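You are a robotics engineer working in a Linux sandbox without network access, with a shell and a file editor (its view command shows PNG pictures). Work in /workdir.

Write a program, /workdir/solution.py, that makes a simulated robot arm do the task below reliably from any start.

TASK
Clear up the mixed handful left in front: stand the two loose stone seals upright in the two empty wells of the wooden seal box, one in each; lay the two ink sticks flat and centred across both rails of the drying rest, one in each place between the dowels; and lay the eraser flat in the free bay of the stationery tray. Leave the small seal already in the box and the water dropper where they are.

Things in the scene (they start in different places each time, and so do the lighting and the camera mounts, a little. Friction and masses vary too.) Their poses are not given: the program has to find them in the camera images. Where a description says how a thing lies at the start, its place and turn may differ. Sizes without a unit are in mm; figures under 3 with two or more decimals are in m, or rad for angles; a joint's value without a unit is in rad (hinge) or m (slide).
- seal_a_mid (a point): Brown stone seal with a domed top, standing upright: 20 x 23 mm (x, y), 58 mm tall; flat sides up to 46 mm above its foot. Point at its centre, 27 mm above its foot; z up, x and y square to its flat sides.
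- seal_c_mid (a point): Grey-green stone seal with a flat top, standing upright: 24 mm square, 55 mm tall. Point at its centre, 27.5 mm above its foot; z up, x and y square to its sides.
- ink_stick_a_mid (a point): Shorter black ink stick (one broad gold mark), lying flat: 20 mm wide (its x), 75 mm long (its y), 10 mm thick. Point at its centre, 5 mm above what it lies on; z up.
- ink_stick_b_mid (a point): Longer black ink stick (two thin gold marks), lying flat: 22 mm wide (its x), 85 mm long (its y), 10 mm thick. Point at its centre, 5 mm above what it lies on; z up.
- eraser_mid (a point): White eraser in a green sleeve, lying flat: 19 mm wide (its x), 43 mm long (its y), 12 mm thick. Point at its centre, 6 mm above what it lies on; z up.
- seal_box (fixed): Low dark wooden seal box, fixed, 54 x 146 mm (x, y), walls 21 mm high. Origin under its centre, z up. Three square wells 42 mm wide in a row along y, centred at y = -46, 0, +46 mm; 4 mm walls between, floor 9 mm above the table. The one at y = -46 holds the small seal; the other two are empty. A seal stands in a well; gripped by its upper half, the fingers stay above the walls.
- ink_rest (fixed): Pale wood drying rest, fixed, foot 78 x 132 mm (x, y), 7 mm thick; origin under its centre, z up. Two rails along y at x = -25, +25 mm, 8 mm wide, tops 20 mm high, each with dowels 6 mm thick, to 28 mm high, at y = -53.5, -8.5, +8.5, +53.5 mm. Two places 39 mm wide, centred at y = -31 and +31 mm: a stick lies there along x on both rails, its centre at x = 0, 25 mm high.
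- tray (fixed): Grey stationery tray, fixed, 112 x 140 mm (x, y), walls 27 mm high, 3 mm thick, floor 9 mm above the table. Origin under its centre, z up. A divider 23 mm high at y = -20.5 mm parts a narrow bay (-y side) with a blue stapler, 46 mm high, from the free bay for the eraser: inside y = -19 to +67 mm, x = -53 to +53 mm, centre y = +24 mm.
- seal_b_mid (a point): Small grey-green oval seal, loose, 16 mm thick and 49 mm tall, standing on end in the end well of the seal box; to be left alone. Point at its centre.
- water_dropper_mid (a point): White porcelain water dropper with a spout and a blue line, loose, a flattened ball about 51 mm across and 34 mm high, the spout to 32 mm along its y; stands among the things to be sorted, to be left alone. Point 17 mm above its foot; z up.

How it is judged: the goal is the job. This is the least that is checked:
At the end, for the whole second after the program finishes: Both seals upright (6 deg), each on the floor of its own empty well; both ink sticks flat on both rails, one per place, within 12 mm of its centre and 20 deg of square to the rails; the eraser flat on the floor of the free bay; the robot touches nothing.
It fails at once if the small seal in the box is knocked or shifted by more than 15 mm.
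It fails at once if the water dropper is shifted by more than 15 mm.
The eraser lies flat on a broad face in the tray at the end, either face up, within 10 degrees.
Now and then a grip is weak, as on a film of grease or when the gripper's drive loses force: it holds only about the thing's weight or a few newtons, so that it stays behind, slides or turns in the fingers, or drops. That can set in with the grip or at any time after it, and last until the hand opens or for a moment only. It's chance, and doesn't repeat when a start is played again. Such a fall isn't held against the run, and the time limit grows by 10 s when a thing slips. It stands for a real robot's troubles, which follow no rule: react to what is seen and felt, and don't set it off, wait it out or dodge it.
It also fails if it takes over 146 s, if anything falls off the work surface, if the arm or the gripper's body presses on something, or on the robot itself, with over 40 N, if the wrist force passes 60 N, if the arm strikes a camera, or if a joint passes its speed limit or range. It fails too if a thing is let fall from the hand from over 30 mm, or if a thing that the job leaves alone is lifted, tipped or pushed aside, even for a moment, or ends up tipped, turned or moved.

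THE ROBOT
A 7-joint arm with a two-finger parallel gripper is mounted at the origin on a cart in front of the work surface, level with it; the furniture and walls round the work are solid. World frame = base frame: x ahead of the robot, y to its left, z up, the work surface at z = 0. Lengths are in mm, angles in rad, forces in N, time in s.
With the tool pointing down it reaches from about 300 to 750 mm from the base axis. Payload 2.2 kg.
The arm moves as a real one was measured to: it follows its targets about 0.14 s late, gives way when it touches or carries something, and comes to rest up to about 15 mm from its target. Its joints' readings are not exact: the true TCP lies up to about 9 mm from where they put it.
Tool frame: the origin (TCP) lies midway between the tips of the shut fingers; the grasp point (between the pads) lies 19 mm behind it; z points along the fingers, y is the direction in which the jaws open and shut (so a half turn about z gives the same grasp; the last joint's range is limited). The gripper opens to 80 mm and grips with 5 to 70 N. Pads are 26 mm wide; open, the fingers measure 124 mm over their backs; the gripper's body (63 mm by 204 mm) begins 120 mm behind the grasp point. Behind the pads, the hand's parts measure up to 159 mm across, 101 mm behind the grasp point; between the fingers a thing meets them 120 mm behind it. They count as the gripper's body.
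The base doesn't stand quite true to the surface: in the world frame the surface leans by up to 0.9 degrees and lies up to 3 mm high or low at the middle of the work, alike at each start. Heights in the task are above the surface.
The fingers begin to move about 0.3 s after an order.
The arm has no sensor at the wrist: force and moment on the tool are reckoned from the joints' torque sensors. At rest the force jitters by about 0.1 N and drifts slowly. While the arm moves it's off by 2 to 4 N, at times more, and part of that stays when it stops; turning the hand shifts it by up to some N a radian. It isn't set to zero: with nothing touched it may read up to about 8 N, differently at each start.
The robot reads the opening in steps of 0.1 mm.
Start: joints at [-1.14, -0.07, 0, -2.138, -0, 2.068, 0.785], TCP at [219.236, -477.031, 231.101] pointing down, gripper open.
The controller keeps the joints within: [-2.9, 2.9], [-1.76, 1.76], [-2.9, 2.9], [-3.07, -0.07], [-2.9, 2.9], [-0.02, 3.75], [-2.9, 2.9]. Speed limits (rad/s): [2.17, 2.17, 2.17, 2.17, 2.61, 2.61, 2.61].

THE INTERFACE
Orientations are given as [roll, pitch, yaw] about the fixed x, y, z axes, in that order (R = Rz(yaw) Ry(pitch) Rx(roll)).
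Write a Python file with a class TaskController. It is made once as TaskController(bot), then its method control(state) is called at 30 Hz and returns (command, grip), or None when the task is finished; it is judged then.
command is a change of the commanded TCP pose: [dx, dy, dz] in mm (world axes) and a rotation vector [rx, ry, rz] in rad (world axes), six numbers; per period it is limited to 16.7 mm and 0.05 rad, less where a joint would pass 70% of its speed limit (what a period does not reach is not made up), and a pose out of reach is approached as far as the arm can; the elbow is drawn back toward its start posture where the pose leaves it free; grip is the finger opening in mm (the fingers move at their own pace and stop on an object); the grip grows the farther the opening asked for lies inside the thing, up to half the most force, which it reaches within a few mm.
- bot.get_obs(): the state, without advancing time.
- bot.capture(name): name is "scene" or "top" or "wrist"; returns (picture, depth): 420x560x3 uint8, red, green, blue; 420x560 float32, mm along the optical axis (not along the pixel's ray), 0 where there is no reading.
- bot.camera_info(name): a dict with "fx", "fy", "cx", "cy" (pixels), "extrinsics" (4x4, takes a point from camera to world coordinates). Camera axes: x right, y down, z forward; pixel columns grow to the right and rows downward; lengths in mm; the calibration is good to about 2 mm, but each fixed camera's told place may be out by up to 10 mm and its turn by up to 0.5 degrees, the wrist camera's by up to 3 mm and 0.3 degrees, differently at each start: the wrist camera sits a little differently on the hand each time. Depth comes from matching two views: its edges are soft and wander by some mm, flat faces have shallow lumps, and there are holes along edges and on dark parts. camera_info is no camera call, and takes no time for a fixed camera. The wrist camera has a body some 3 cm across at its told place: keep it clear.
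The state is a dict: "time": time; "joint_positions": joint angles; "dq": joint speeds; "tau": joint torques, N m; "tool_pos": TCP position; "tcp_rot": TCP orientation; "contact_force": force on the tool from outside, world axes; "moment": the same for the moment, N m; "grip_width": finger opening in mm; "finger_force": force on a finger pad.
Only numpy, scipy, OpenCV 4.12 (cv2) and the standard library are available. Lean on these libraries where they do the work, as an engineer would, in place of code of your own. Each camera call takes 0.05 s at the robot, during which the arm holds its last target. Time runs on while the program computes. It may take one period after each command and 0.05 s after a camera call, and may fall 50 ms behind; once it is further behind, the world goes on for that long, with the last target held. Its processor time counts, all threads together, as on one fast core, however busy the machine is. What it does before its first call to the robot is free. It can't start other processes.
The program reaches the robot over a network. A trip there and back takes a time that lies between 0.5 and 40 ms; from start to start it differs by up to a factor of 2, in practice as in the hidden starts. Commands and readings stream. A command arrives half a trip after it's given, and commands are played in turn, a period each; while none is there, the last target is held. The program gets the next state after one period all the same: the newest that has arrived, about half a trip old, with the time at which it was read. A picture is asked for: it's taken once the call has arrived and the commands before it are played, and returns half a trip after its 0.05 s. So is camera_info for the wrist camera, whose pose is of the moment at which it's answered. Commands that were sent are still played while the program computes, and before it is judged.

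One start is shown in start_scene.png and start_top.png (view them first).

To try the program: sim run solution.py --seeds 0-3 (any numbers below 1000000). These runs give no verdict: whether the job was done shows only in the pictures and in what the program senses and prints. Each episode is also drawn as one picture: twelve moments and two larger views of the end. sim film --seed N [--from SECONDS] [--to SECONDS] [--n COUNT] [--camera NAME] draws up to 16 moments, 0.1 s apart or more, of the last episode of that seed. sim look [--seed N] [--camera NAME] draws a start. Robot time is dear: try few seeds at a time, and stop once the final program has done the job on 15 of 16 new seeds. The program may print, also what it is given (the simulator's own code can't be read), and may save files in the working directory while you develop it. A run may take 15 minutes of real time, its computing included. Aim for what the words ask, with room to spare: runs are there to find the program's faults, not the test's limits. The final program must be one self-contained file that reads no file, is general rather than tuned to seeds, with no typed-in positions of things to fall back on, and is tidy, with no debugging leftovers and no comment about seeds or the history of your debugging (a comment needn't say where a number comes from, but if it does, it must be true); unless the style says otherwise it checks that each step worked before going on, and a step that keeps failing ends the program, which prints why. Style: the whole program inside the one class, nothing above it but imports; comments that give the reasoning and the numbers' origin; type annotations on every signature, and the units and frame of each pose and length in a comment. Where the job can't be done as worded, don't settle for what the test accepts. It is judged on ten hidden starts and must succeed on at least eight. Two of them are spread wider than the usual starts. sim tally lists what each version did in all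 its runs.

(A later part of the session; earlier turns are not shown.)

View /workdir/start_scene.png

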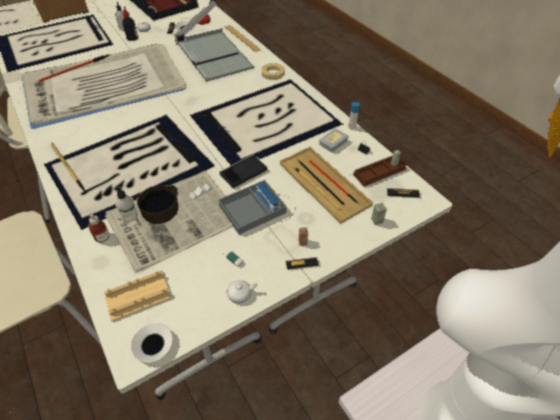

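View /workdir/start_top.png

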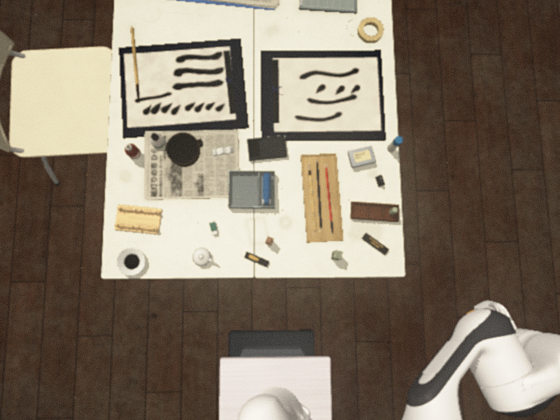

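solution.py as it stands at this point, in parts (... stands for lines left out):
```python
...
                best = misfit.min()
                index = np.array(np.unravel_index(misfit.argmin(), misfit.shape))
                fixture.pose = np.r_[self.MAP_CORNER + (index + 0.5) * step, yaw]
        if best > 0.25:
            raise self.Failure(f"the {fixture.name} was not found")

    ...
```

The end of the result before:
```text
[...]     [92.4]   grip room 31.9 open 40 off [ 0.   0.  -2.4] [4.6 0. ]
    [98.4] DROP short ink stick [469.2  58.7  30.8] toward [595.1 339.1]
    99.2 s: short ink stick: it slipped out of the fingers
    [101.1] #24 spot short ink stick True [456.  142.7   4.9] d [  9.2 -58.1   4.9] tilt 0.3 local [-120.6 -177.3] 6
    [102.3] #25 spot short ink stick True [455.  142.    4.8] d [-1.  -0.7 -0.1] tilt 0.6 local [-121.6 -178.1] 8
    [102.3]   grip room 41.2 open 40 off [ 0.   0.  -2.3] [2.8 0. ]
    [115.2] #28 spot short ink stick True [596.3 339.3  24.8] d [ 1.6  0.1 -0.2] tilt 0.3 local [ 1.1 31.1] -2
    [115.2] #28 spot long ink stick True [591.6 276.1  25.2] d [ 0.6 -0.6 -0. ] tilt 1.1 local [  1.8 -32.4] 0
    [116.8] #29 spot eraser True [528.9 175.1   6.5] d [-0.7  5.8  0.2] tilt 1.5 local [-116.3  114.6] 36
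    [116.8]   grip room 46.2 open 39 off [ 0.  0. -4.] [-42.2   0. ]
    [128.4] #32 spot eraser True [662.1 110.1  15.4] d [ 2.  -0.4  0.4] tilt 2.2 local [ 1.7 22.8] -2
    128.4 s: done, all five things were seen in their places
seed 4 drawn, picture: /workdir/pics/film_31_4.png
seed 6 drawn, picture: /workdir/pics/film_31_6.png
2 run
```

```bash
cd /workdir; sed -i 's/if best > 0.25:/if best > 0.35:  # true matches came out at about 0.1 or less/' solution.py; sed -n 1,480p solution.py
```

```bash
cd /workdir; sed -n '481,$p' solution.py; awk 'length>120{print FILENAME": "FNR": "length}' solution.py
```

```text
from collections import deque
from dataclasses import dataclass, field
from typing import Any, Generator, Optional, Sequence

import cv2
import numpy as np
from scipy import ndimage
from scipy.optimize import least_squares, linear_sum_assignment
from scipy.spatial.transform import Rotation


class TaskController:
    """Puts two seals, two ink sticks and an eraser away, guided by the wrist camera.

    The table is surveyed once. Then each thing is looked at from close by, gripped, checked in
    the hand, carried, set down and checked where it lies. Every pick and every put is aimed
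    from a picture taken just above it, so the error of the joints' readings cancels. A thing
    that is lost, or lies badly, is searched for and picked up again.

    Lengths are in mm, angles in rad, times in s, forces in N. Frames:
      world  the robot's base frame, as the joints' readings give it;
      table  world x and y, with z the height above the surface seen in the latest picture;
      hand   origin at the TCP, z up the fingers, x toward the camera, y along the jaws' travel.
    A "pose" is [x, y, z, yaw, pitch, roll]: the TCP in the world frame, and the hand frame's
    "angles", Rz(yaw) Ry(pitch) Rx(roll). With no pitch or roll the fingers point straight down.
    """

    Steps = Generator[None, None, Any]  # a routine that yields once per control period

    PERIOD = 1 / 30
    # Servo. Joint friction leaves the arm some 5 mm off its target; these gains brought that
    # down to about 1 mm in trials, while twice the proportional gain made the arm ring.
    GAIN_I = 4.0  # 1/s
    GAIN_P = 0.6
    TRIM_LIMIT = np.array([22.0, 22.0, 22.0, 0.12, 0.12, 0.12])  # world; 15 N in contact, at 0.7 N/mm
    TOUCH = 5.0  # force that counts as contact: above the 2 to 4 N error of a moving arm
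    SHUT = 2.5  # an opening under this means empty fingers; they read 0.5 when shut
    TRAVEL_Z = 100.0  # table; fingertips well over the tallest thing (a seal in its well, 67)
    # World poses. From this height the camera sees the table from its near edge out to the
    # limit of reach, and the three views overlap by half.
    SURVEY = [(525.0, y, 365.0, 0.0, 0.0, 0.0) for y in (-220.0, 50.0, 300.0)]
    # The height map covers all of the table that is within reach.
    MAP_CORNER = np.array([300.0, -560.0])  # table x, y
    MAP_SHAPE = (260, 590)
    CELL = 2.0
    ATTEMPTS = 6  # grips per thing; righting a fallen one takes up to three
    MAX_TILT = 0.8  # of the hand: its body and the camera then still clear the table by 50 mm
    # The arm's kinematics (Franka's modified DH table: a, d, alpha), flange to TCP included.
    LINKS = [(0, 333, 0), (0, 0, -np.pi / 2), (0, 316, np.pi / 2), (82.5, 0, np.pi / 2),
             (-82.5, 384, -np.pi / 2), (0, 0, np.pi / 2), (88, 312.3, np.pi / 2)]
    JOINT_MIN = np.array([-2.9, -1.76, -2.9, -3.07, -2.9, -0.02, -2.9])
    JOINT_MAX = np.array([2.9, 1.76, 2.9, -0.07, 2.9, 3.75, 2.9])
    JOINT_SPEED = np.array([2.17, 2.17, 2.17, 2.17, 2.61, 2.61, 2.61])

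    class Failure(Exception):
        """The job cannot go on."""

    class Retry(Exception):
        """This attempt went wrong, and the hand is empty."""

    @dataclass(eq=False)
    class Fixture:
        name: str
        size: tuple[float, float]  # footprint, own x and y
        blocks: list[tuple[float, ...]]  # own frame: centre x, y, size x, y, top; later ones win
        places: list[float]  # own y of each place to fill (own x is 0), in filling order
        floor: float  # table z on which a thing comes to lie
        turn: float  # hand yaw, from the fixture's, that leaves the fingers room
        pose: np.ndarray = field(default_factory=lambda: np.zeros(3))  # table x, y, yaw

    @dataclass(eq=False)
    class Thing:
        name: str
        colour: str
        size: np.ndarray  # along its own x, y, z
        home: "TaskController.Fixture"
        dome: float = 0.0  # how much of its height is a dome
        centre: np.ndarray = field(default_factory=lambda: np.zeros(3))  # table frame
        axes: np.ndarray = field(default_factory=lambda: np.eye(3))  # own frame to table frame
        foot: np.ndarray = field(default_factory=lambda: np.zeros(2))  # table x, y, nearer its foot than its top
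        place: Optional[float] = None  # the place of its fixture that it fills

    @dataclass
    class Hold:
        thing: "TaskController.Thing"
        axes: np.ndarray  # thing to hand frame, when the hand's pitch is -pitch and it is level
        centre: np.ndarray  # hand frame
        pitch: float  # how far it is turned in the hand, about the hand's y

    @dataclass
    class View:
        points: np.ndarray  # table frame, without the hand and what it holds
        colours: np.ndarray  # of the points, as shares of the table's white
        sights: np.ndarray  # table frame, from each point toward the camera, per mm of rise
        gripped: np.ndarray  # hand frame, the points between the fingers

        def only(self, chosen: np.ndarray) -> "TaskController.View":
            return type(self)(self.points[chosen], self.colours[chosen], self.sights[chosen], self.gripped)

    # ------------------------------------------------------------------ set-up and servo

    def __init__(self, bot: Any) -> None:
        self.bot = bot
        # Sizes are the task's; those of the small seal and the stapler are rough, read off
        # height maps. The middle well comes first, so no seal is carried past a placed one.
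        box = self.Fixture("seal box", (54, 146), [
            (0, 0, 54, 146, 21), *[(0, y, 42, 42, 9) for y in (-46, 0, 46)],
            (0, -46, 22, 22, 58)], [0.0, 46.0], 9.0, np.pi / 2)
        rest = self.Fixture("drying rest", (78, 132), [
            (0, 0, 78, 132, 7), *[(x, 0, 8, 128, 20) for x in (-25, 25)],
            *[(x, y, 6, 6, 28) for x in (-25, 25) for y in (-53.5, -8.5, 8.5, 53.5)]],
            [-31.0, 31.0], 20.0, 0.0)
        tray = self.Fixture("tray", (112, 140), [
            (0, 0, 112, 140, 27), (0, 0, 106, 134, 9), (0, -20.5, 106, 3, 23),
            (0, -44, 94, 22, 42)], [24.0], 9.0, 0.0)
        self.fixtures = [box, rest, tray]
        self.reliefs = {f.name: self._relief(f) for f in self.fixtures}
        # The seals go first: they are the only things tall enough to hinder the others' grips.
        self.things = [
            self.Thing("grey-green seal", "grey", np.array([24.0, 24.0, 55.0]), box),
            self.Thing("brown seal", "brown", np.array([20.0, 23.0, 58.0]), box, dome=12.0),
            self.Thing("long ink stick", "black", np.array([22.0, 85.0, 10.0]), rest),
            self.Thing("short ink stick", "black", np.array([20.0, 75.0, 10.0]), rest),
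            self.Thing("eraser", "green", np.array([19.0, 43.0, 12.0]), tray)]
        self.cells = self.MAP_CORNER + self.CELL * (np.moveaxis(np.indices(self.MAP_SHAPE), 0, 2) + 0.5)
        self.clutter = np.zeros(self.MAP_SHAPE, np.float32)  # heights, less things and fixtures
        self.off_table = np.zeros(self.MAP_SHAPE, bool)
        self.surface = np.zeros(3)  # world z of the table = surface . (x, y, 1)
        self.camera_shift = 0.0  # hand y; the error in the wrist camera's told place
        self.hold: Optional[TaskController.Hold] = None
        self.grip = 80.0

        self.state = bot.get_obs()
        self.start_joints = np.array(self.state["joint_positions"])
        self.pose = np.array([*self.state["tool_pos"], self.state["tcp_rot"][2], 0.0, 0.0])  # wanted
        self.recent = deque([self.pose.copy()] * 10, maxlen=10)
        self.sent = (self.pose[:3].copy(), Rotation.from_euler("xyz", self.state["tcp_rot"]))
        self.trim = np.zeros(6)  # world; the servo's integral term
        self.integrating = True
        self.job = self._job()

    def control(self, state: dict) -> Optional[tuple[np.ndarray, float]]:
        self.state = state
        try:
            next(self.job)
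        except StopIteration:
            return None
        return self._servo(), self.grip

    def _servo(self) -> np.ndarray:
        """The command (world frame) that makes the arm follow self.pose in spite of friction."""
        self.recent.append(self.pose.copy())
        recent = np.array(self.recent)
        error = self._error(recent[:-2].mean(axis=0))  # the arm is due there now, 0.2 s late
        # In a fast move the error is mostly lag, which must not be trimmed out.
        speed = self._distance(recent[-1] - recent[0]) / (9 * self.PERIOD)
        error /= 1 + (speed / 120) ** 2
        if self.integrating:
            self.trim = np.clip(self.trim + self.GAIN_I * self.PERIOD * error,
                                -self.TRIM_LIMIT, self.TRIM_LIMIT)
        offset = self.trim + self.GAIN_P * np.clip(error, -self.TRIM_LIMIT, self.TRIM_LIMIT)
        position = self.pose[:3] + offset[:3]
        rotation = Rotation.from_rotvec(offset[3:]) * self._tool_rotation(self.pose)
        command = np.r_[position - self.sent[0], (rotation * self.sent[1].inv()).as_rotvec()]
        # Stay inside the controller's limits per period, for it drops whatever is beyond them.
        command /= max(1.0, np.linalg.norm(command[:3]) / 16.5, np.linalg.norm(command[3:]) / 0.049)
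        self.sent = (self.sent[0] + command[:3], Rotation.from_rotvec(command[3:]) * self.sent[1])
        return command

    def _error(self, pose: np.ndarray) -> np.ndarray:
        """Shift and rotation vector (world frame) from the arm's reading to the pose."""
        read = Rotation.from_euler("xyz", self.state["tcp_rot"])
        return np.r_[pose[:3] - self.state["tool_pos"], (self._tool_rotation(pose) * read.inv()).as_rotvec()]

    @staticmethod
    def _tool_rotation(pose: np.ndarray) -> Rotation:
        """The robot's tool frame (world) at a pose: the hand frame, half turned about its x."""
        return Rotation.from_euler("xyz", [np.pi + pose[5], pose[4], pose[3]])

    @staticmethod
    def _turn(yaw: float, pitch: float = 0.0, roll: float = 0.0) -> np.ndarray:
        """Rz(yaw) Ry(pitch) Rx(roll)."""
        return Rotation.from_euler("xyz", [roll, pitch, yaw]).as_matrix()

    @staticmethod
    def _distance(change: np.ndarray) -> float:
        """Size of a change of pose, in mm; a radian counts as 250 mm."""
        return float(np.linalg.norm(change * [1, 1, 1, 250, 250, 250]))

    def _pose_at(self, point: Sequence[float], yaw: float, pitch: float = 0.0, roll: float = 0.0) -> np.ndarray:
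        """The pose that has the TCP at a point of the table frame."""
        x, y, height = point
        return np.array([x, y, height + self.surface @ (x, y, 1), yaw, pitch, roll])

    def _tip_height(self) -> float:
        """Table z of the wanted TCP."""
        return float(self.pose[2] - self.surface @ (*self.pose[:2], 1))

    def _joint_path(self, poses: np.ndarray) -> np.ndarray:
        """The joint angles with which the arm will pass through closely spaced poses."""
        joints, path = np.array(self.state["joint_positions"]), []
        for pose in [poses[0], *poses]:  # the first one twice, as the arm may still lag behind it
            frame, origins, axes = np.eye(4), [], []
            for (a, d, alpha), angle in zip(self.LINKS, joints):
                c, s, ca, sa = np.cos(angle), np.sin(angle), np.cos(alpha), np.sin(alpha)
                frame = frame @ [[c, -s, 0, a], [s * ca, c * ca, -sa, -d * sa],
                                 [s * sa, c * sa, ca, d * ca], [0, 0, 0, 1]]
                origins.append(frame[:3, 3])
                axes.append(frame[:3, 2])
            jacobian = np.vstack([np.cross(axes, frame[:3, 3] - np.array(origins)).T, np.array(axes).T])
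            tool = Rotation.from_matrix(frame[:3, :3] @ self._turn(-np.pi / 4))
            error = np.r_[pose[:3] - frame[:3, 3], (self._tool_rotation(pose) * tool.inv()).as_rotvec()]
            # Like the controller, draw the elbow back toward its start posture.
            drift = 0.05 * (self.start_joints - joints)
            step = drift + np.linalg.pinv(jacobian) @ (error - jacobian @ drift)
            joints = joints + step / max(1.0, np.abs(step).max() / 0.4)  # bounded at a singularity
            path.append(joints)
        return np.array(path[1:])

    def _reachable(self, poses: Sequence[np.ndarray]) -> bool:
        """Whether the arm can go from where it is through the poses, well inside its joint range."""
        path = self._joint_path(np.vstack([np.linspace(a, b, 2 + int(self._distance(b - a) / 25))
                                           for a, b in zip([self.pose, *poses], poses)]))
        # Within 0.25 rad of a limit the controller swings the elbow round to get away from it.
        # With joint 4 above -0.95 the arm is nearly stretched out, and follows badly.
        return bool(np.all((path > self.JOINT_MIN + 0.28) & (path < self.JOINT_MAX - 0.28))
                    and path[:, 3].max() < -0.95)

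    # ------------------------------------------------------------------ motion

    def _tick(self) -> Steps:
        """Lets one period pass. Fingers that have run shut have lost what they held."""
        yield
        if self.hold and self.state["grip_width"] < self.SHUT:
            # It left the hand some 0.25 s ago. A seal that topples is taken to fall onward.
            here = self.state["tool_pos"][:2]
            velocity = (self.recent[-1] - self.recent[0])[:2] / (9 * self.PERIOD)
            self.hold.thing.centre = np.array([*(here - 0.1 * velocity), 0.0])
            self.hold.thing.foot = here - 0.7 * velocity
            self.hold = None
            raise self.Retry("it slipped out of the fingers")

    def _wait(self, seconds: float) -> Steps:
        for _ in range(round(seconds / self.PERIOD)):
            yield from self._tick()

    @staticmethod
    def _curve(start: np.ndarray, via: np.ndarray, end: np.ndarray, count: int) -> np.ndarray:
        """Points along a quadratic Bezier curve, in the frame of its three points."""
        share = np.linspace(0, 1, count)[:, None]
        return (1 - share) ** 2 * start + 2 * share * (1 - share) * via + share ** 2 * end

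    def _move(self, goal: np.ndarray, speed: float) -> Steps:
        """Straight move to a pose, at a top speed in mm/s."""
        yield from self._follow(np.linspace(self.pose, goal, 21), speed)

    def _follow(self, path: np.ndarray, speed: float) -> Steps:
        """Smooth move through closely spaced poses, at a top speed in mm/s."""
        steps = np.diff(path, axis=0)
        # Least time for each stretch. The controller drops what exceeds 1.5 rad/s at the tool or
        # 70 % of a joint's speed limit, so both are kept some way below that.
        along = np.cumsum([0.0, *np.max([
            np.linalg.norm(steps[:, :3], axis=1) / speed + 1e-6, np.linalg.norm(steps[:, 3:], axis=1) / 1.35,
            np.max(np.abs(np.diff(self._joint_path(path), axis=0)) / (0.56 * self.JOINT_SPEED), axis=1)], axis=0)])
        # This S-curve peaks at 1.5 times its mean speed, and accelerates at 6 length / time^2.
        duration = max(1.5 * along[-1], np.sqrt(6 * sum(map(self._distance, steps)) / 1100))
        self.integrating = True
        for t in np.linspace(0, 1, 2 + int(duration / self.PERIOD))[1:]:
            self.pose = np.array([np.interp(t * t * (3 - 2 * t) * along[-1], along, part) for part in path.T])
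            yield from self._tick()

    def _settle(self, tolerance: float) -> Steps:
        """Waits in the air for rest within a tolerance (mm). Returns whether it came near that."""
        yield from self._wait(0.25)
        for _ in range(40):
            error = self._error(self.pose)[:3] / [1, 1, 3]  # height matters least here
            if np.linalg.norm(error) < tolerance and np.abs(self.state["dq"]).max() < 0.04:
                break
            yield from self._tick()
        # What the trim has had to make up in free air is no pressure on anything: it is booked
        # as sent, so that the trim's limit counts from here.
        self.sent = (self.sent[0] - self.trim[:3], Rotation.from_rotvec(-self.trim[3:]) * self.sent[1])
        self.trim = np.zeros(6)
        return bool(np.linalg.norm(error) < tolerance + 3)

    def _rise(self, height: float, speed: float = 250.0) -> Steps:
        """Straight up until the TCP is at least at this table z."""
        if height > self._tip_height() + 1:
            yield from self._move(self.pose + [0, 0, height - self._tip_height(), 0, 0, 0], speed)

    def _travel(self, goal: np.ndarray) -> Steps:
        """Empty-handed move, over everything, to a pose at or above the travel height."""
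        yield from self._rise(self.TRAVEL_Z - 15)
        yield from self._move(goal, 450)
        yield from self._settle(8)

    def _descend(self, goal: np.ndarray) -> Steps:
        """Goes down to a pose and stops early on contact. Returns the mm it stayed above it."""
        start, forces = self.pose.copy(), deque(maxlen=3)
        length = max(np.linalg.norm(goal[:3] - start[:3]), 1e-3)
        zero, gone, speed, waited = self.state["contact_force"][2], 0.0, 0.0, 0.0
        self.integrating = True
        while waited < 0.8:
            # Slow near the end, so that the servo has caught up and a touch is soft.
            speed = min(speed + 300 * self.PERIOD, 80, 9 + 2.5 * (length - gone))
            gone = min(length, gone + speed * self.PERIOD)
            self.pose = start + (goal - start) * gone / length
            yield from self._tick()
            forces.append(self.state["contact_force"][2] - zero)
            error = self._error(goal)
            # Far from the end only a real obstacle can be met, and the arm's error is larger.
            if min(forces) > (self.TOUCH if error[2] > -4 else 1.6 * self.TOUCH):
                self.pose[2] = self.state["tool_pos"][2]
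                self.trim[2] += 0.6 * self.TOUCH  # takes most of the pressure off, at 0.7 N/mm
                self.recent.extend([self.pose.copy()] * 10)
                break
            if gone == length:
                waited += self.PERIOD
                if error[2] > -0.7 and np.linalg.norm(error[:2]) < 1.5:
                    break
        self.integrating = False  # it must not wind up against whatever is touched down there
        return float(self.state["tool_pos"][2] - goal[2])

    def _fingers(self, opening: float) -> Steps:
        """Orders an opening (mm) and waits until the fingers have stopped."""
        self.grip = opening
        yield from self._wait(0.45)  # they start 0.3 s late, and the network adds to that
        widths = deque(maxlen=4)
        for _ in range(45):
            widths.append(self.state["grip_width"])
            if len(widths) == 4 and np.ptp(widths) < 0.5:
                return
            yield from self._tick()

    # ------------------------------------------------------------------ pictures and maps

    def _look(self) -> View:
        """Takes a wrist picture, finds the table's surface in it and returns its points."""
        picture, depth = self.bot.capture("wrist")
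        info, state = self.bot.camera_info("wrist"), self.bot.get_obs()
        # Small holes (edges, black parts) take their nearest reading; then smooth the noise.
        gap, nearest = ndimage.distance_transform_edt(depth == 0, return_indices=True)
        depth = cv2.medianBlur(depth[tuple(nearest)], 5)
        rows, columns = np.indices(depth.shape, np.float32)
        rays = np.dstack([(columns - info["cx"]) / info["fx"], (rows - info["cy"]) / info["fy"],
                          np.ones_like(depth)])
        to_world = Rotation.from_euler("xyz", state["tcp_rot"]).as_matrix() * [1, -1, -1]
        camera = np.asarray(info["extrinsics"])
        world = ((rays * depth[..., None]).reshape(-1, 3) @ camera[:3, :3].T
                 + camera[:3, 3] - self.camera_shift * to_world[:, 1])
        hand = (world - state["tool_pos"]) @ to_world
        valid = gap.ravel() < 6

        # The hand's own pixels, and a rim of mixed readings round them, are not the scene.
        across, half = np.abs(hand[:, 1]), state["grip_width"] / 2
        own = (hand[:, 2] > -5) & (np.abs(hand[:, 0]) < 18) & (across < half + 45) & (across > half - 5)
        between = np.zeros_like(own)
        if self.hold:
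            between = (across < half + 4) & (np.abs(hand[:, 0]) < 60) & (hand[:, 2] > -self._overhang() - 12)
        own = cv2.dilate((own | between).reshape(depth.shape).astype(np.uint8), np.ones((11, 11))).ravel() > 0
        scene = valid & ~own & (np.abs(world[:, 2]) < 120) & (world[:, 0] > self.MAP_CORNER[0])
        points, colours = world[scene], picture.reshape(-1, 3)[scene]
        sights = camera[:3, 3] - points

        # The table is the lowest large plane: points on paper or things are dropped sooner than
        # those below the fit.
        sample = np.flatnonzero(np.abs(points[:, 2]) < 18)[::23]
        if len(sample) < 200:
            raise self.Failure("the wrist camera does not see the table")
        design, z = np.c_[points[sample, :2], np.ones(len(sample))], points[sample, 2]
        inliers = np.ones(len(sample), bool)
        for above in (4, 2.5, 1.5, 1, 0.8, 0.8, 0.8):
            self.surface = np.linalg.lstsq(design[inliers], z[inliers], rcond=None)[0]
            height = z - design @ self.surface
            inliers = (height < above) & (height > -2.5 * above)
        points[:, 2] -= points[:, :2] @ self.surface[:2] + self.surface[2]
        white = np.percentile(colours[sample[inliers]], 75, axis=0)
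        if self.hold:  # the scene shows through the gap between the fingers as well
            seen = world[between]
            ground = self._obstacles(self.hold.thing, 8)[self._cell(seen)]
            between[between] = seen[:, 2] - seen[:, :2] @ self.surface[:2] - self.surface[2] > ground + 6
        else:
            between = (hand[:, 2] > 10) & (hand[:, 2] < 60) & (np.abs(hand[:, 0]) < 7)
        return self.View(points, colours / white, sights / sights[:, 2:], hand[valid & between])

    def _calibrate(self, view: View) -> None:
        """Corrects the camera's place: the open fingers' inner faces lie evenly about hand y = 0."""
        y = view.gripped[:, 1]
        half = self.state["grip_width"] / 2
        sides = [y[np.abs(y - face) < 6] for face in (-half, half)]
        if min(map(len, sides)) > 50:
            self.camera_shift += float(np.median(sides[0]) + np.median(sides[1])) / 2

    def _cell(self, xy: np.ndarray) -> tuple[np.ndarray, np.ndarray]:
        """Map indices of table points; those outside the map go to its border."""
        index = np.floor((xy[..., :2] - self.MAP_CORNER) / self.CELL).astype(int)
        index = np.clip(index, 0, np.array(self.MAP_SHAPE) - 1)
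        return index[..., 0], index[..., 1]

    def _height_map(self, points: np.ndarray) -> np.ndarray:
        """Greatest table z in each cell; -99 where nothing was seen."""
        heights = np.full(self.MAP_SHAPE, -99, np.float32)
        np.maximum.at(heights, self._cell(points), points[:, 2].astype(np.float32))
        return np.where(heights > -99, heights, cv2.morphologyEx(heights, cv2.MORPH_CLOSE, np.ones((3, 3))))

    def _grown(self, image: np.ndarray, radius: float) -> np.ndarray:
        """A map in which everything is wider by the radius (mm)."""
        size = 2 * round(radius / self.CELL) + 1
        return cv2.dilate(image, cv2.getStructuringElement(cv2.MORPH_ELLIPSE, (size, size)))

    def _survey(self) -> Steps:
        """Looks over the whole table; each strip is taken from the view most nearly above it."""
        views = []
        self.grip = 80.0
        for pose in sorted(self.SURVEY, key=lambda p: p[1] * -np.sign(self.pose[1])):
            yield from self._travel(np.array(pose))
            views.append((pose[1], self._look()))
        return self._merge(views)

    def _merge(self, views: list[tuple[float, View]]) -> View:
        """One view from several, each given with the world y it was taken from."""
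        seen = [self._height_map(view.points) > -99 for _, view in views]
        best = np.argmin([np.where(s, np.abs(self.cells[..., 1] - y), 1e9)
                          for (y, _), s in zip(views, seen)], axis=0)
        parts = [view.only(best[self._cell(view.points)] == i) for i, (_, view) in enumerate(views)]
        return self.View(np.vstack([part.points for part in parts]), np.vstack([part.colours for part in parts]),
                         np.vstack([part.sights for part in parts]), parts[0].gripped)

    # ------------------------------------------------------------------ fixtures

    @staticmethod
    def _relief(fixture: Fixture) -> tuple[np.ndarray, np.ndarray]:
        """A fixture's heights at 1 mm per cell, own origin at (110, 110): sharp, and as seen."""
        x, y = np.indices((221, 221)) - 110
        relief = np.zeros(x.shape, np.float32)
        for cx, cy, sx, sy, top in fixture.blocks:
            cover = np.clip(sx / 2 - np.abs(x - cx) + 0.5, 0, 1) * np.clip(sy / 2 - np.abs(y - cy) + 0.5, 0, 1)
            relief += cover * (top - relief)
        return relief, cv2.GaussianBlur(relief, (0, 0), 2.0)

    @staticmethod
    def _local(xy: np.ndarray, pose: np.ndarray) -> np.ndarray:
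        """Table x, y in the frame of a fixture at a pose (table x, y, yaw)."""
        c, s = np.cos(pose[2]), np.sin(pose[2])
        return (xy[..., :2] - pose[:2]) @ [[c, -s], [s, c]]

    def _relief_at(self, relief: np.ndarray, xy: np.ndarray, pose: np.ndarray) -> np.ndarray:
        """Heights at table x, y of a relief that stands at a pose (table x, y, yaw)."""
        return ndimage.map_coordinates(relief, np.moveaxis(self._local(xy, pose) + 110, -1, 0), order=1)

    def _find_fixture(self, fixture: Fixture, heights: np.ndarray) -> None:
        """Matches the fixture's relief to the height map, at every place and turn."""
        coarse = cv2.resize(np.clip(heights, 0, 70), None, fx=0.5, fy=0.5, interpolation=cv2.INTER_AREA)
        relief = cv2.GaussianBlur(self.reliefs[fixture.name][0], (0, 0), 3.0)
        step = 2 * self.CELL
        grid = (np.moveaxis(np.indices((51, 51)), 0, 2) - 25) * step
        coarse = cv2.copyMakeBorder(coarse, 25, 25, 25, 25, cv2.BORDER_CONSTANT)
        best = np.inf
        for yaw in np.radians(np.arange(-180, 180, 6)):
            pose = np.array([0, 0, yaw])
            template = self._relief_at(relief, grid, pose)
            mask = np.all(np.abs(self._local(grid, pose)) < np.array(fixture.size) / 2 + 8, axis=2)
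            # Sum of squared differences under the mask, as a share of the relief's own.
            misfit = (cv2.matchTemplate(coarse ** 2, mask.astype(np.float32), cv2.TM_CCORR)
                      - 2 * cv2.matchTemplate(coarse, template, cv2.TM_CCORR)) / np.sum(template ** 2) + 1
            if misfit.min() < best:
                best = misfit.min()
                index = np.array(np.unravel_index(misfit.argmin(), misfit.shape))
                fixture.pose = np.r_[self.MAP_CORNER + (index + 0.5) * step, yaw]
        if best > 0.35:  # true matches came out at about 0.1 or less
            raise self.Failure(f"the {fixture.name} was not found")

    def _refit_fixture(self, fixture: Fixture, view: View) -> None:
        """Refines the fixture's pose on the part of it that the view shows."""
        near = np.all(np.abs(self._local(view.points, fixture.pose)) < np.array(fixture.size) / 2 + 10, axis=1)
        points = view.points[near & (view.points[:, 2] < 30)]
        for thing in self.things:
            if thing.place is not None:
                points = points[~self._covers(thing, points, 6)]
        if len(points) < 300:
```

```text
            return
        points = points[::1 + len(points) // 3000]
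        relief, known = self.reliefs[fixture.name][1], fixture.pose

        def misfit(change: np.ndarray) -> np.ndarray:  # table x, y, yaw (as mm at 60 mm), z
            pose = known + change[:3] / [1, 1, 60]
            # The last terms hold on to the known pose wherever the view leaves it open.
            return np.r_[points[:, 2] - change[3] - self._relief_at(relief, points, pose), 0.5 * change]

        change = least_squares(misfit, np.full(4, 0.1), loss="soft_l1", f_scale=1.5, max_nfev=20,
                               x_scale=5.0, xtol=1e-3, ftol=1e-4).x
        fixture.pose = known + change[:3] / [1, 1, 60]

    def _place_point(self, fixture: Fixture, place: float) -> np.ndarray:
        """Table x, y of one of a fixture's places."""
        return fixture.pose[:2] + self._turn(fixture.pose[2])[:2, 1] * place

    def _obstacles(self, but: Optional[Thing] = None, margin: float = 0.0) -> np.ndarray:
        """Height map of all that is known but one thing, widened by a margin (mm)."""
        heights = np.zeros(self.MAP_SHAPE, np.float32)
        for fixture in self.fixtures:
            window = self._window(fixture.pose, 100)
            relief = self._relief_at(self.reliefs[fixture.name][0], self.cells[window], fixture.pose)
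            heights[window] = np.maximum(heights[window], relief)
        for thing in self.things:
            if thing is not but:
                window = self._window(thing.centre, 50)
                top = thing.centre[2] + np.abs(thing.axes[2]) @ thing.size / 2
                heights[window] = np.maximum(heights[window], top * self._covers(thing, self.cells[window], 1))
        # The clutter is known only from the survey, a few mm less exactly than the rest.
        return np.maximum(self._grown(heights, margin), self._grown(self.clutter, 1.5 * margin))

    def _window(self, xy: np.ndarray, radius: float) -> tuple[slice, slice]:
        """The map's cells within a radius (mm) of table x, y, as a square."""
        low, high = self._cell(xy[:2] - radius), self._cell(xy[:2] + radius)
        return slice(low[0], high[0] + 1), slice(low[1], high[1] + 1)

    # ------------------------------------------------------------------ loose things

    @staticmethod
    def _covers(thing: Thing, xy: np.ndarray, margin: float) -> np.ndarray:
        """Which table x, y lie under the thing, or within the margin (mm) of its outline."""
        flat = thing.axes[:2, np.argmin(np.abs(thing.axes[2]))]
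        frame = np.array([flat, [-flat[1], flat[0]]]) / np.linalg.norm(flat)
        half = np.abs(frame @ thing.axes[:2]) @ thing.size / 2
        return np.all(np.abs((xy[..., :2] - thing.centre[:2]) @ frame.T) < half + margin, axis=-1)

    @staticmethod
    def _gap(thing: Thing, points: np.ndarray) -> np.ndarray:
        """Signed distance to the thing's surface of points in its own frame."""
        beyond = np.abs(points + [0, 0, thing.dome / 2]) - (thing.size - [0, 0, thing.dome]) / 2
        gap = np.linalg.norm(np.maximum(beyond, 0), axis=1) + np.minimum(beyond.max(axis=1), 0)
        if thing.dome:  # as the depth camera shows it: a ball that nearly spans the shoulders
            shoulder = thing.size[2] / 2 - thing.dome
            gap = np.minimum(gap, np.linalg.norm(points - [0, 0, shoulder], axis=1) - 9.0)
        return gap

    @staticmethod
    def _has_colour(thing: Thing, colours: np.ndarray) -> bool:
        """Whether colours (shares of white) suit the thing, in the light or in the arm's shadow."""
        redness = colours[:, 0] / (colours[:, 1] + 0.01)
        brightness = colours.max(axis=1)
        # Seen in trials, red over green: sleeve 0.55 to 0.8, grey stone 0.9 to 1.0, brown over 1.2.
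        # Ink is under 0.3 of white even where it gleams. The bounds are loose: shape decides.
        if thing.colour == "black":
            return np.percentile(brightness, 25) < 0.55 and 0.7 < np.median(redness) < 1.3
        if thing.colour == "green":
            return np.percentile(redness, 20) < 0.9 and np.median(brightness) > 0.11
        if thing.colour == "brown":
            return np.median(redness) > 1.1
        return 0.8 < np.median(redness) < 1.14 and np.median(brightness) > 0.11

    def _blobs(self, view: View, ground: np.ndarray) -> list[View]:
        """The thing-sized heaps of points that rise above the height map ground."""
        view = view.only(view.points[:, 2] < 100)
        # Depth is smeared behind tall things, so the line of sight must clear the ground too.
        for rise in (0, 5, 10, 17, 25, 35, 45):
            along = view.points + rise * view.sights
            view = view.only(along[:, 2] > ground[self._cell(along)] + 5.5)
        mask = (self._height_map(view.points) > 0).astype(np.uint8)
        count, labels, stats, _ = cv2.connectedComponentsWithStats(
            cv2.morphologyEx(mask, cv2.MORPH_OPEN, np.ones((3, 3))))
        labels = labels[self._cell(view.points)]
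        return [view.only(labels == i) for i in range(1, count)
                if 200 < stats[i, cv2.CC_STAT_AREA] * self.CELL ** 2 < 3200
                and np.count_nonzero(labels == i) > 40]

    @staticmethod
    def _top_face(points: np.ndarray) -> np.ndarray:
        """A frame (in table axes) whose z is normal to the blob's largest upward face (RANSAC)."""
        a, b, c = points[np.random.default_rng(0).integers(len(points), size=(3, 150))]
        normals = np.cross(b - a, c - a)
        normals *= np.sign(normals[:, 2:]) / (np.linalg.norm(normals, axis=1, keepdims=True) + 1e-9)
        votes = np.sum(np.abs(normals @ points.T - np.sum(normals * a, axis=1, keepdims=True)) < 1, axis=1)
        normal = normals[np.argmax(votes * (normals[:, 2] > 0.4))]
        return Rotation.align_vectors(normal, [0, 0, 1])[0].as_matrix()

    def _first_guesses(self, thing: Thing, blob: View, as_at_start: bool) -> list[tuple[np.ndarray, np.ndarray, float]]:
        """Ways the thing might lie in a blob: centre and axes (table frame), and outline misfit."""
        quarters = [self._turn(k * np.pi / 2) for k in range(4)]
        frames, ways = [np.eye(3)], quarters[:2]
        if not as_at_start:  # also leaning, on each side, and with a dome at either end
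            leaning = self._top_face(blob.points[::4])
            frames += [leaning] if leaning[2, 2] < 0.98 else []
            ways = ways + [q @ self._turn(0, np.pi / 2) @ spin
                           for q in quarters[:4 if thing.dome else 2] for spin in quarters[:2]]
        guesses = []
        for frame in frames:
            points = blob.points @ frame
            top = np.percentile(points[:, 2], 90)
            for way in ways:
                extent = np.abs(way) @ thing.size
                # The upper part gives the outline; lower down the readings smear onto the table.
                upper = points[points[:, 2] > top - extent[2] / 2]
                middle, sides, angle = cv2.minAreaRect(upper[:, :2].astype(np.float32))
                unlike = float(np.abs(extent[:2] - sides).sum())
                centre = frame @ [*middle, top - extent[2] / 2]
                axes = frame @ self._turn(np.radians(angle)) @ way
                if unlike < 32 and centre[2] - np.abs(axes[2]) @ thing.size / 2 > -12:
                    guesses.append((centre, axes, unlike))
        return guesses

    def _fit(self, thing: Thing, blob: View, ground: np.ndarray,
             as_at_start: bool) -> tuple[float, np.ndarray, np.ndarray]:
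        """Fits the thing to a blob. Returns the misfit (mm), its centre and axes (table frame)."""
        best = (np.inf, thing.centre, thing.axes)
        if not self._has_colour(thing, blob.colours):
            return best
        points = blob.points[::1 + len(blob.points) // 400]
        support = ground[self._cell(points)].max()
        for start, start_axes, unlike in self._first_guesses(thing, blob, as_at_start):

            def misfit(change: np.ndarray) -> np.ndarray:  # table frame: shift, rotation vector
                turned = Rotation.from_rotvec(change[3:]).as_matrix() @ start_axes
                lowest = start[2] + change[2] - np.abs(turned[2]) @ thing.size / 2
                # It neither floats nor sinks into the table, and tilts only if seen to.
                return np.r_[self._gap(thing, (points - start - change[:3]) @ turned),
                             np.full(20, lowest - np.clip(lowest, 0, support)), 25 * change[3:5]]

            fit = least_squares(misfit, np.zeros(6), loss="soft_l1", x_scale=[1, 1, 1, 0.03, 0.03, 0.03],
                                max_nfev=15, ftol=1e-3)
            centre, axes = start + fit.x[:3], Rotation.from_rotvec(fit.x[3:]).as_matrix() @ start_axes
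            # A small blob lies on a large model too, so the outlines must agree as well.
            cost = np.sqrt(2 * fit.cost / len(points)) + 0.06 * unlike
            if thing.dome:  # the dome shows only faintly in depth, but this seal's foot is red
                red = (blob.points[blob.colours[:, 0] > 2.3 * blob.colours[:, 1]] - centre) @ axes[:, 2]
                cost += 0.6 * (np.count_nonzero(red > 20) > np.count_nonzero(red < -20) + 2)
            # A plain block looks the same upside down. Its top is taken to be the upper end or,
            # if it lies, the one that has toppled away from its foot.
            elif (axes[2, 2] if abs(axes[2, 2]) > 0.5 else axes[:2, 2] @ (centre[:2] - thing.foot)) < 0:
                axes = axes * [1, -1, -1]
            # The tilt of a standing seal shows poorly from above, but it cannot rest at a small one.
            if thing.size[2] > 40 and axes[2, 2] > np.cos(0.22):
                axes = self._turn(np.arctan2(axes[1, 0], axes[0, 0]))
            if cost < best[0]:
                best = (cost, centre, axes)
        return best

    def _take_stock(self, view: View) -> None:
        """Finds the fixtures and the things in the first survey, and maps what else is there."""
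        heights = self._height_map(view.points)
        taken = np.zeros(self.MAP_SHAPE, bool)
        for fixture in self.fixtures:
            self._find_fixture(fixture, heights)
            self._refit_fixture(fixture, view)
            taken |= np.all(np.abs(self._local(self.cells, fixture.pose)) < np.array(fixture.size) / 2 + 8, axis=2)
        # What is too wide to be one of the things, such as paper, is ground for them to lie on.
        ground = cv2.morphologyEx(np.maximum(heights, 0), cv2.MORPH_OPEN, np.ones((31, 31)))
        blobs = self._blobs(view.only(~taken[self._cell(view.points)]), ground)
        fits = [[self._fit(thing, blob, ground, True) for blob in blobs] for thing in self.things]
        costs = np.array([[min(fit[0], 99) for fit in row] for row in fits])
        chosen = dict(zip(*linear_sum_assignment(costs)))
        for i, thing in enumerate(self.things):
            if i not in chosen or costs[i, chosen[i]] > 5:
                raise self.Failure(f"the {thing.name} was not found")
            _, thing.centre, thing.axes = fits[i][chosen[i]]
            own = np.zeros(self.MAP_SHAPE, np.uint8)
            own[self._cell(blobs[chosen[i]].points)] = 1
            taken |= self._grown(own, 6) > 0
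        self.clutter = cv2.medianBlur(np.where(taken | (heights < 2.5), 0, heights).astype(np.float32), 5)
        # The opening keeps the table's narrow seam from counting as its edge.
        self.off_table = ndimage.binary_opening(np.pad(heights < -15, 4, "edge"), np.ones((7, 7)))[4:-4, 4:-4]

    def _spot(self, thing: Thing, view: View, radius: float) -> bool:
        """Updates the thing's pose if the view shows it within a radius (mm) of where it was."""
        # Fixtures that are not yet known from close by are some mm off: fit them to this view.
        known = [fixture.pose for fixture in self.fixtures]
        for fixture in self.fixtures:
            if np.linalg.norm(fixture.pose[:2] - thing.centre[:2]) < radius + 90:
                self._refit_fixture(fixture, view)
        ground = self._obstacles(thing, 4)
        for fixture, pose in zip(self.fixtures, known):
            if np.linalg.norm(pose[:2] - thing.centre[:2]) > 90:  # seen too obliquely to keep
                fixture.pose = pose
        best = (np.inf,)
        for blob in self._blobs(view, ground):
            away = np.linalg.norm(blob.points[:, :2].mean(axis=0) - thing.centre[:2])
            if away < radius:
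                misfit, centre, axes = self._fit(thing, blob, ground, False)
                if misfit < 3.5 and misfit + away / 150 < best[0]:
                    best = (misfit + away / 150, centre, axes)
        if len(best) == 1:
            return False
        _, thing.centre, thing.axes = best
        thing.foot = thing.centre[:2] - thing.axes[:2, 2] * thing.size[2] / 2
        return True

    def _inspect(self, thing: Thing, yaw: float, height: float = TRAVEL_Z) -> Steps:
        """Looks down on the thing with the hand at this yaw and table z. Returns the view."""
        for _ in range(2):
            # The camera sits 85 mm ahead of the TCP; from there the fingers hide nothing.
            aim = thing.centre[:2].copy()
            tcp = aim - 65 * self._turn(yaw)[:2, 0]
            tcp *= max(1.0, 385 / np.linalg.norm(tcp))  # any nearer, the elbow nears its limit
            yield from self._travel(self._pose_at([*tcp, height], yaw))
            view = self._look()
            if not self._spot(thing, view, height):  # from higher up it sees farther
                raise self.Retry("it is not where it was expected")
            if height > self.TRAVEL_Z or np.linalg.norm(thing.centre[:2] - aim) < 35:
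                break
        return view

    def _search(self, thing: Thing) -> Steps:
        """Finds a lost thing: first round where it was last known, then all over the table."""
        try:
            yield from self._inspect(thing, self.pose[3], 170)
        except self.Retry:
            if not self._spot(thing, (yield from self._survey()), np.inf):
                raise self.Failure(f"the {thing.name} is lost") from None

    # ------------------------------------------------------------------ picking

    def _nearest_yaw(self, yaw: float, xy: np.ndarray) -> float:
        """Of the yaws that give the same grip at table x, y, the nearest that suits the last joint."""
        yaw = self._same_grip(yaw, self.pose[3])
        # Joint 7 stands at about 0.785 + bearing - yaw. These bounds keep it 0.4 inside its
        # range, and the camera from facing the robot.
        ahead = yaw - np.arctan2(xy[1], xy[0])
        return yaw + np.pi * (ahead < -1.7) - np.pi * (ahead > 2.3)

    @staticmethod
    def _same_grip(yaw: float, near: float) -> float:
        """The yaw, give or take half turns, that is closest to another."""
        return float(near + (yaw - near + np.pi / 2) % np.pi - np.pi / 2)

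    def _room(self, obstacles: np.ndarray, tip: np.ndarray, angles: Sequence[float], opening: float) -> float:
< truncated lines 247-308 >
...                       options.append((score, tip, (yaw, pitch), width + 2 * spare))
        return max(options, key=lambda option: option[0])[1:]

    def _overhang(self) -> float:
        """How far (mm) the held thing reaches beyond the fingertips."""
        axes = self._turn(0, self.hold.pitch) @ self.hold.axes
        return float(max(0.0, np.abs(axes[2]) @ self.hold.thing.size / 2 - self.hold.centre[2]))

    def _grasp(self, thing: Thing, tip: np.ndarray, angles: tuple[float, float], opening: float) -> Steps:
        """Grips the thing, with the TCP at a table point and the hand's yaw and pitch, and lifts it."""
        self.grip = opening
        top = thing.centre[2] + np.abs(thing.axes[2]) @ thing.size / 2
        beside = self._tallest(self._obstacles(thing), tip, 50)
        above = self._pose_at([*tip[:2], max(top, beside) + 15 + 25 * abs(angles[1])], *angles)
        yield from self._follow(self._curve(self.pose, np.r_[above[:2], self.pose[2], above[3:]], above, 21), 300)
        if not ((yield from self._settle(3)) or (yield from self._settle(3))):
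            raise self.Retry("the hand did not get above it")
        if (yield from self._descend(self._pose_at(tip, *angles))) > 6:
            raise self.Retry("the fingers met something on the way down")
        yield from self._fingers(0.0)
        if self.state["grip_width"] < self.SHUT:
            raise self.Retry("the fingers closed on nothing")

        # The jaws square the thing up about the hand's x and z, which leaves only its pitch.
        hand = self._turn(*angles)
        level = np.eye(3) if thing.size[2] > 40 else self._turn(np.pi / 2)
        if thing.size[2] > 40 and abs(hand[:, 1] @ thing.axes[:, 0]) > 0.7:
            level = self._turn(np.pi / 2)
        # The fingers' tips bend, so the opening reads some 4 mm less than what they hold.
        elif thing.size[2] < 40 and self.state["grip_width"] + 4.5 < (thing.size[0] + thing.size[2]) / 2:  # on edge
            level = self._turn(0, 0, np.pi / 2) @ level
        reached = self.state["tool_pos"] - [0, 0, self.surface @ (*tip[:2], 1)]
        self.hold = self.Hold(thing, level, hand.T @ (thing.centre - reached) * [1, 0, 1], self._pitch_of(thing, hand))
        yield from self._rise(max(beside, top - thing.size[2]) + self._overhang() + 25, 150)
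        yield from self._settle(8)

    def _check_hold(self, view: View) -> None:
        """Measures how the thing sits between the fingers now: it may have slid or turned."""
        hold = self.hold
        points = view.gripped[np.abs(view.gripped[:, 1]) < self.state["grip_width"] / 2 - 4]
        if len(points) < 60:
            return
        points = points[::1 + len(points) // 400] * [1, 0, 1]
        known = np.array([hold.centre[0], hold.centre[2], hold.pitch])

        def misfit(guess: np.ndarray) -> np.ndarray:  # hand x and z of its centre, its pitch
            own = (points - [guess[0], 0, guess[1]]) @ self._turn(0, guess[2]) @ hold.axes
            return np.r_[self._gap(hold.thing, own), (guess - known) * [0.7, 0.7, 20]]

        fits = [least_squares(misfit, known + start, loss="cauchy", x_scale=[1, 1, 0.03], max_nfev=20, ftol=1e-3)
                for start in ([0, 0, 0], [0, -8, 0], [0, 0, -0.4], [0, 0, 0.4], [0, 0, -0.9], [0, 0, 0.9])]
        x, z, hold.pitch = min(fits, key=lambda fit: fit.cost).x
        hold.centre = np.array([x, 0, z])

    # ------------------------------------------------------------------ carrying and putting

    def _tallest(self, obstacles: np.ndarray, xy: np.ndarray, radius: float) -> float:
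        """Greatest table z in a height map within a radius (mm) of table x, y."""
        window = self._window(xy, radius)
        return float(obstacles[window][np.linalg.norm(self.cells[window] - xy[:2], axis=2) < radius].max(initial=0))

    def _carry(self, xy: np.ndarray, angles: Sequence[float]) -> Steps:
        """Carries the held thing to hover over table x, y: low, and over bare table if possible."""
        thing, start = self.hold.thing, self.pose[:2].copy()
        # What is carried may fall, so keep off the table's edge and away from tall, loose things.
        obstacles = self._obstacles(thing)
        risk = (1.0 + 3 * self._grown((obstacles > 6).astype(np.uint8), 24)
                + 12 * self._grown((obstacles > 29).astype(np.uint8), 44)
                + 25 * self._grown(self.off_table.astype(np.uint8), 50))
        risk = cv2.blur(risk, (15, 15))
        vias = (start + xy) / 2 + 30.0 * (np.indices((15, 15)).reshape(2, -1).T - 7)
        paths = self._curve(start, vias[:, None], xy, 50)
        costs = np.sum(risk[self._cell(paths[:, 1:])] * np.linalg.norm(np.diff(paths, axis=1), axis=2), axis=1)
        track = paths[np.argmin(costs)]
        # The margins allow for the arm's error in a fast move, seen to reach 17 mm sideways and
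        # 7 mm down. A thing that is tilted on the way may sweep out its whole length.
        tilted = any(angles[1:]) or any(self.pose[4:])
        reach = np.linalg.norm(thing.size) / 2 + np.linalg.norm(self.hold.centre)
        radius = (reach if tilted or abs(self.hold.pitch) > 0.2 else max(thing.size[:2]) / 2) + 28
        heights = np.array([self._tallest(obstacles, point, radius) for point in track])
        heights += (reach if tilted else self._overhang()) + 20
        heights[0] = max(heights[0], self._tip_height())
        # Ramps instead of steps, with their corners rounded upward.
        along = np.cumsum([0.0, *np.linalg.norm(np.diff(track, axis=0), axis=1)])
        heights = np.max(heights - 0.5 * np.abs(along[:, None] - along), axis=1)
        heights = ndimage.uniform_filter1d(ndimage.maximum_filter1d(heights, 5), 5)
        yield from self._rise(heights[0], 150)
        path = np.array([self._pose_at([*point, height], *turned) for point, height, turned
                         in zip(track, heights, np.linspace(self.pose[3:], angles, len(track)))])
        yield from self._follow(path, 300)
        yield from self._settle(4)

    def _held_squarely(self) -> bool:
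        """Whether the held thing can go straight to its place, with little or no tilt of the hand."""
        return abs(self.hold.pitch) < 0.2 and abs(self.hold.axes[2, 2]) > 0.5

    def _release_tilt(self) -> tuple[float, float]:
        """The hand's pitch and roll with which the held thing is best left behind."""
        pitch = -self.hold.pitch
        if self.hold.thing.size[2] > 40 and abs(pitch) > self.MAX_TILT + 0.15:
            # The seal cannot be righted from this grip: lay it down where another can be had.
            pitch -= np.copysign(np.pi / 2, pitch)
        # A flat thing on edge falls onto a face once it leans by more than 0.57 rad (12 by 19).
        roll = self.MAX_TILT if abs(self.hold.axes[2, 2]) < 0.5 else 0.0
        # Pitches under 0.07 rad are mostly noise, and the thing rights itself from them.
        return float(np.clip(pitch, -self.MAX_TILT, self.MAX_TILT)) if abs(pitch) > 0.07 else 0.0, roll

    def _tip_for(self, xy: np.ndarray, floor: float, angles: Sequence[float]) -> np.ndarray:
        """The TCP (table frame) that has the held thing over table x, y, resting on table z floor."""
        hold, hand = self.hold, self._turn(*angles)
        # The small pitch that is left uncorrected is too unsure to reckon with.
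        axes = hand @ self._turn(0, hold.pitch if abs(hold.pitch) > 0.07 else 0.0) @ hold.axes
        tip = np.array([*xy, floor + np.abs(axes[2]) @ hold.thing.size / 2]) - hand @ hold.centre
        tip[2] = max(tip[2], floor + np.abs(hand[2, :2]) @ [12, 17])  # a fingertip's corner
        return tip

    def _set_down(self, xy: np.ndarray, floor: float, yaw: float) -> Steps:
        """Lowers the held thing onto table z floor at table x, y. Returns whether it was let go."""
        thing, angles = self.hold.thing, (yaw, *self._release_tilt())
        thing.centre = np.array([*xy, floor + thing.size[2] / 2])
        goal = self._pose_at(self._tip_for(xy, floor - 0.5, angles), *angles)
        above = np.r_[goal[:2], self.pose[2], goal[3:]]
        yield from self._move(above, 150)
        if not (yield from self._settle(2.5)):
            return False
        if (yield from self._descend(goal)) > 6:  # on a wall or a dowel, or it has slid down
            yield from self._move(above, 100)
            yield from self._settle(4)
            return False
        top = self._turn(*angles) @ self._turn(0, self.hold.pitch)[:, 2]
        thing.foot = xy - top[:2] * thing.size[2]
        self.hold = None
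        yield from self._fingers(self.state["grip_width"] + 14)
        # Back off along the fingers, slowly while they are still beside the thing.
        yield from self._move(self.pose + np.r_[self._turn(*angles)[:, 2] * (thing.size[2] / 2 + 15), 0, 0, 0], 110)
        return True

    def _put_away(self, thing: Thing) -> Steps:
        """Takes the held thing to its fixture's next free place. Returns whether it is left there."""
        fixture = thing.home
        place = next(p for p in fixture.places if all(t.home is not fixture or t.place != p for t in self.things))
        xy = self._place_point(fixture, place)
        yield from self._carry(xy, (self._nearest_yaw(fixture.pose[2] + fixture.turn, xy), 0.0, 0.0))
        for _ in range(3):
            view = self._look()
            self._check_hold(view)
            if not self._held_squarely():
                break
            self._refit_fixture(fixture, view)
            yaw = self._same_grip(fixture.pose[2] + fixture.turn, self.pose[3])
            if (yield from self._set_down(self._place_point(fixture, place), fixture.floor, yaw)):
                return True
        return False

    def _put_aside(self, thing: Thing) -> Steps:
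        """Leaves a badly held thing on bare table, righted as far as this grip allows."""
        obstacles = self._obstacles(thing)
        bare = (~self.off_table & (obstacles < 2.5)).astype(np.uint8)
        room = cv2.distanceTransform(bare, cv2.DIST_L2, 5)[::8, ::8].ravel() * self.CELL
        spots = self.cells[::8, ::8].reshape(-1, 2)
        # Near by, but 70 mm from everything if that can be had, and well within reach.
        merit = (np.minimum(room, 70) - 0.05 * np.linalg.norm(spots - self.pose[:2], axis=1)
                 - 100 * (np.abs(np.linalg.norm(spots, axis=1) - 550) > 110))
        pitch, roll = self._release_tilt()
        # A seal that is left lying needs room for the tilted grip that is to follow.
        lying = thing.size[2] > 40 and abs(self.hold.pitch + pitch) > 0.5
        pitches = [-self.MAX_TILT, self.MAX_TILT, pitch] if lying else [pitch]
        for xy in spots[np.argsort(-merit)[:25]]:
            for yaw in self.pose[3] + np.array([0, 1, -1, 2, -2, 3, -3, 4, -4]) * np.pi / 6:
                tip = self._tip_for(xy, 0.0, (yaw, pitch, roll))
                if (all(self._room(obstacles, tip, (yaw, p, roll), 45) > 12 for p in pitches)
                        and self._reachable([self._pose_at(tip + [0, 0, up], yaw, p, roll)
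                                             for p in pitches for up in (70, 0)])):
                    yield from self._carry(xy, (yaw, pitch, roll))
                    for _ in range(3):
                        self._check_hold(self._look())
                        if (yield from self._set_down(xy, 0.0, yaw)):
                            return
                    raise self.Failure(f"the {thing.name} does not go down onto the table")
        raise self.Failure(f"there is no room to right the {thing.name}")

    def _filled_place(self, thing: Thing) -> Optional[float]:
        """The place in which the thing lies properly, going by its last seen pose."""
        fixture = thing.home
        x, y = self._local(thing.centre, fixture.pose)
        place = min(fixture.places, key=lambda p: abs(p - y))
        level = (abs(thing.axes[2, 2]) > np.cos(np.radians(8))
                 and abs(thing.centre[2] - thing.size[2] / 2 - fixture.floor) < 3.5)
        if thing.colour == "black":  # tighter than the 12 mm and 20 degrees that are asked for
            along = abs(thing.axes[:, 1] @ self._turn(fixture.pose[2])[:, 0])
            inside = np.hypot(x, y - place) < 8 and along > np.cos(np.radians(13))
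        else:  # its height shows that it is on the floor, so anywhere between the walls will do
            inside = max(abs(x), abs(y - place)) < (40 if thing.colour == "green" else 13)
        return place if level and inside else None

    # ------------------------------------------------------------------ the job

    def _attempt(self, thing: Thing) -> Steps:
        """One round of looking, gripping, putting and looking again; sets thing.place on success."""
        _, (yaw, _), opening = self._plan_grip(thing)
        yield from self._rise(self.TRAVEL_Z - 15)
        self.grip = opening
        yield from self._inspect(thing, yaw)
        thing.place = self._filled_place(thing)
        if thing.place is not None:
            return
        yield from self._grasp(thing, *self._plan_grip(thing))
        self._check_hold(self._look())
        if not (self._held_squarely() and (yield from self._put_away(thing))):
            self._report(f"the {thing.name} is put on the table for a better grip")
            yield from self._put_aside(thing)
        view = yield from self._inspect(thing, self.pose[3])
        thing.place = self._filled_place(thing)
        for other in self.things:  # its neighbour may have been knocked
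            if other is not thing and other.home is thing.home and other.place is not None:
                if self._spot(other, view, 60):
                    other.place = self._filled_place(other)

    def _tidy(self, thing: Thing) -> Steps:
        """Works on one thing until it is seen to lie in its place."""
        for _ in range(self.ATTEMPTS):
            try:
                yield from self._attempt(thing)
            except self.Retry as trouble:
                self._report(f"{thing.name}: {trouble}")
                yield from self._search(thing)
            if thing.place is not None:
                return
        raise self.Failure(f"the {thing.name} was not put away in {self.ATTEMPTS} attempts")

    def _report(self, text: str) -> None:
        print(f"{self.state['time']:.1f} s: {text}")

    def _job(self) -> Steps:
        try:
            view = yield from self._survey()
            self._calibrate(view)
            try:
                self._take_stock(view)
            except self.Failure as reason:
                self._report(f"{reason}, looking again")
                self._take_stock((yield from self._survey()))
            while todo := [thing for thing in self.things if thing.place is None]:
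                yield from self._tidy(todo[0])
            self._report("done, all five things were seen in their places")
        except self.Failure as reason:
            self._report(f"stopped, because {reason}")
```

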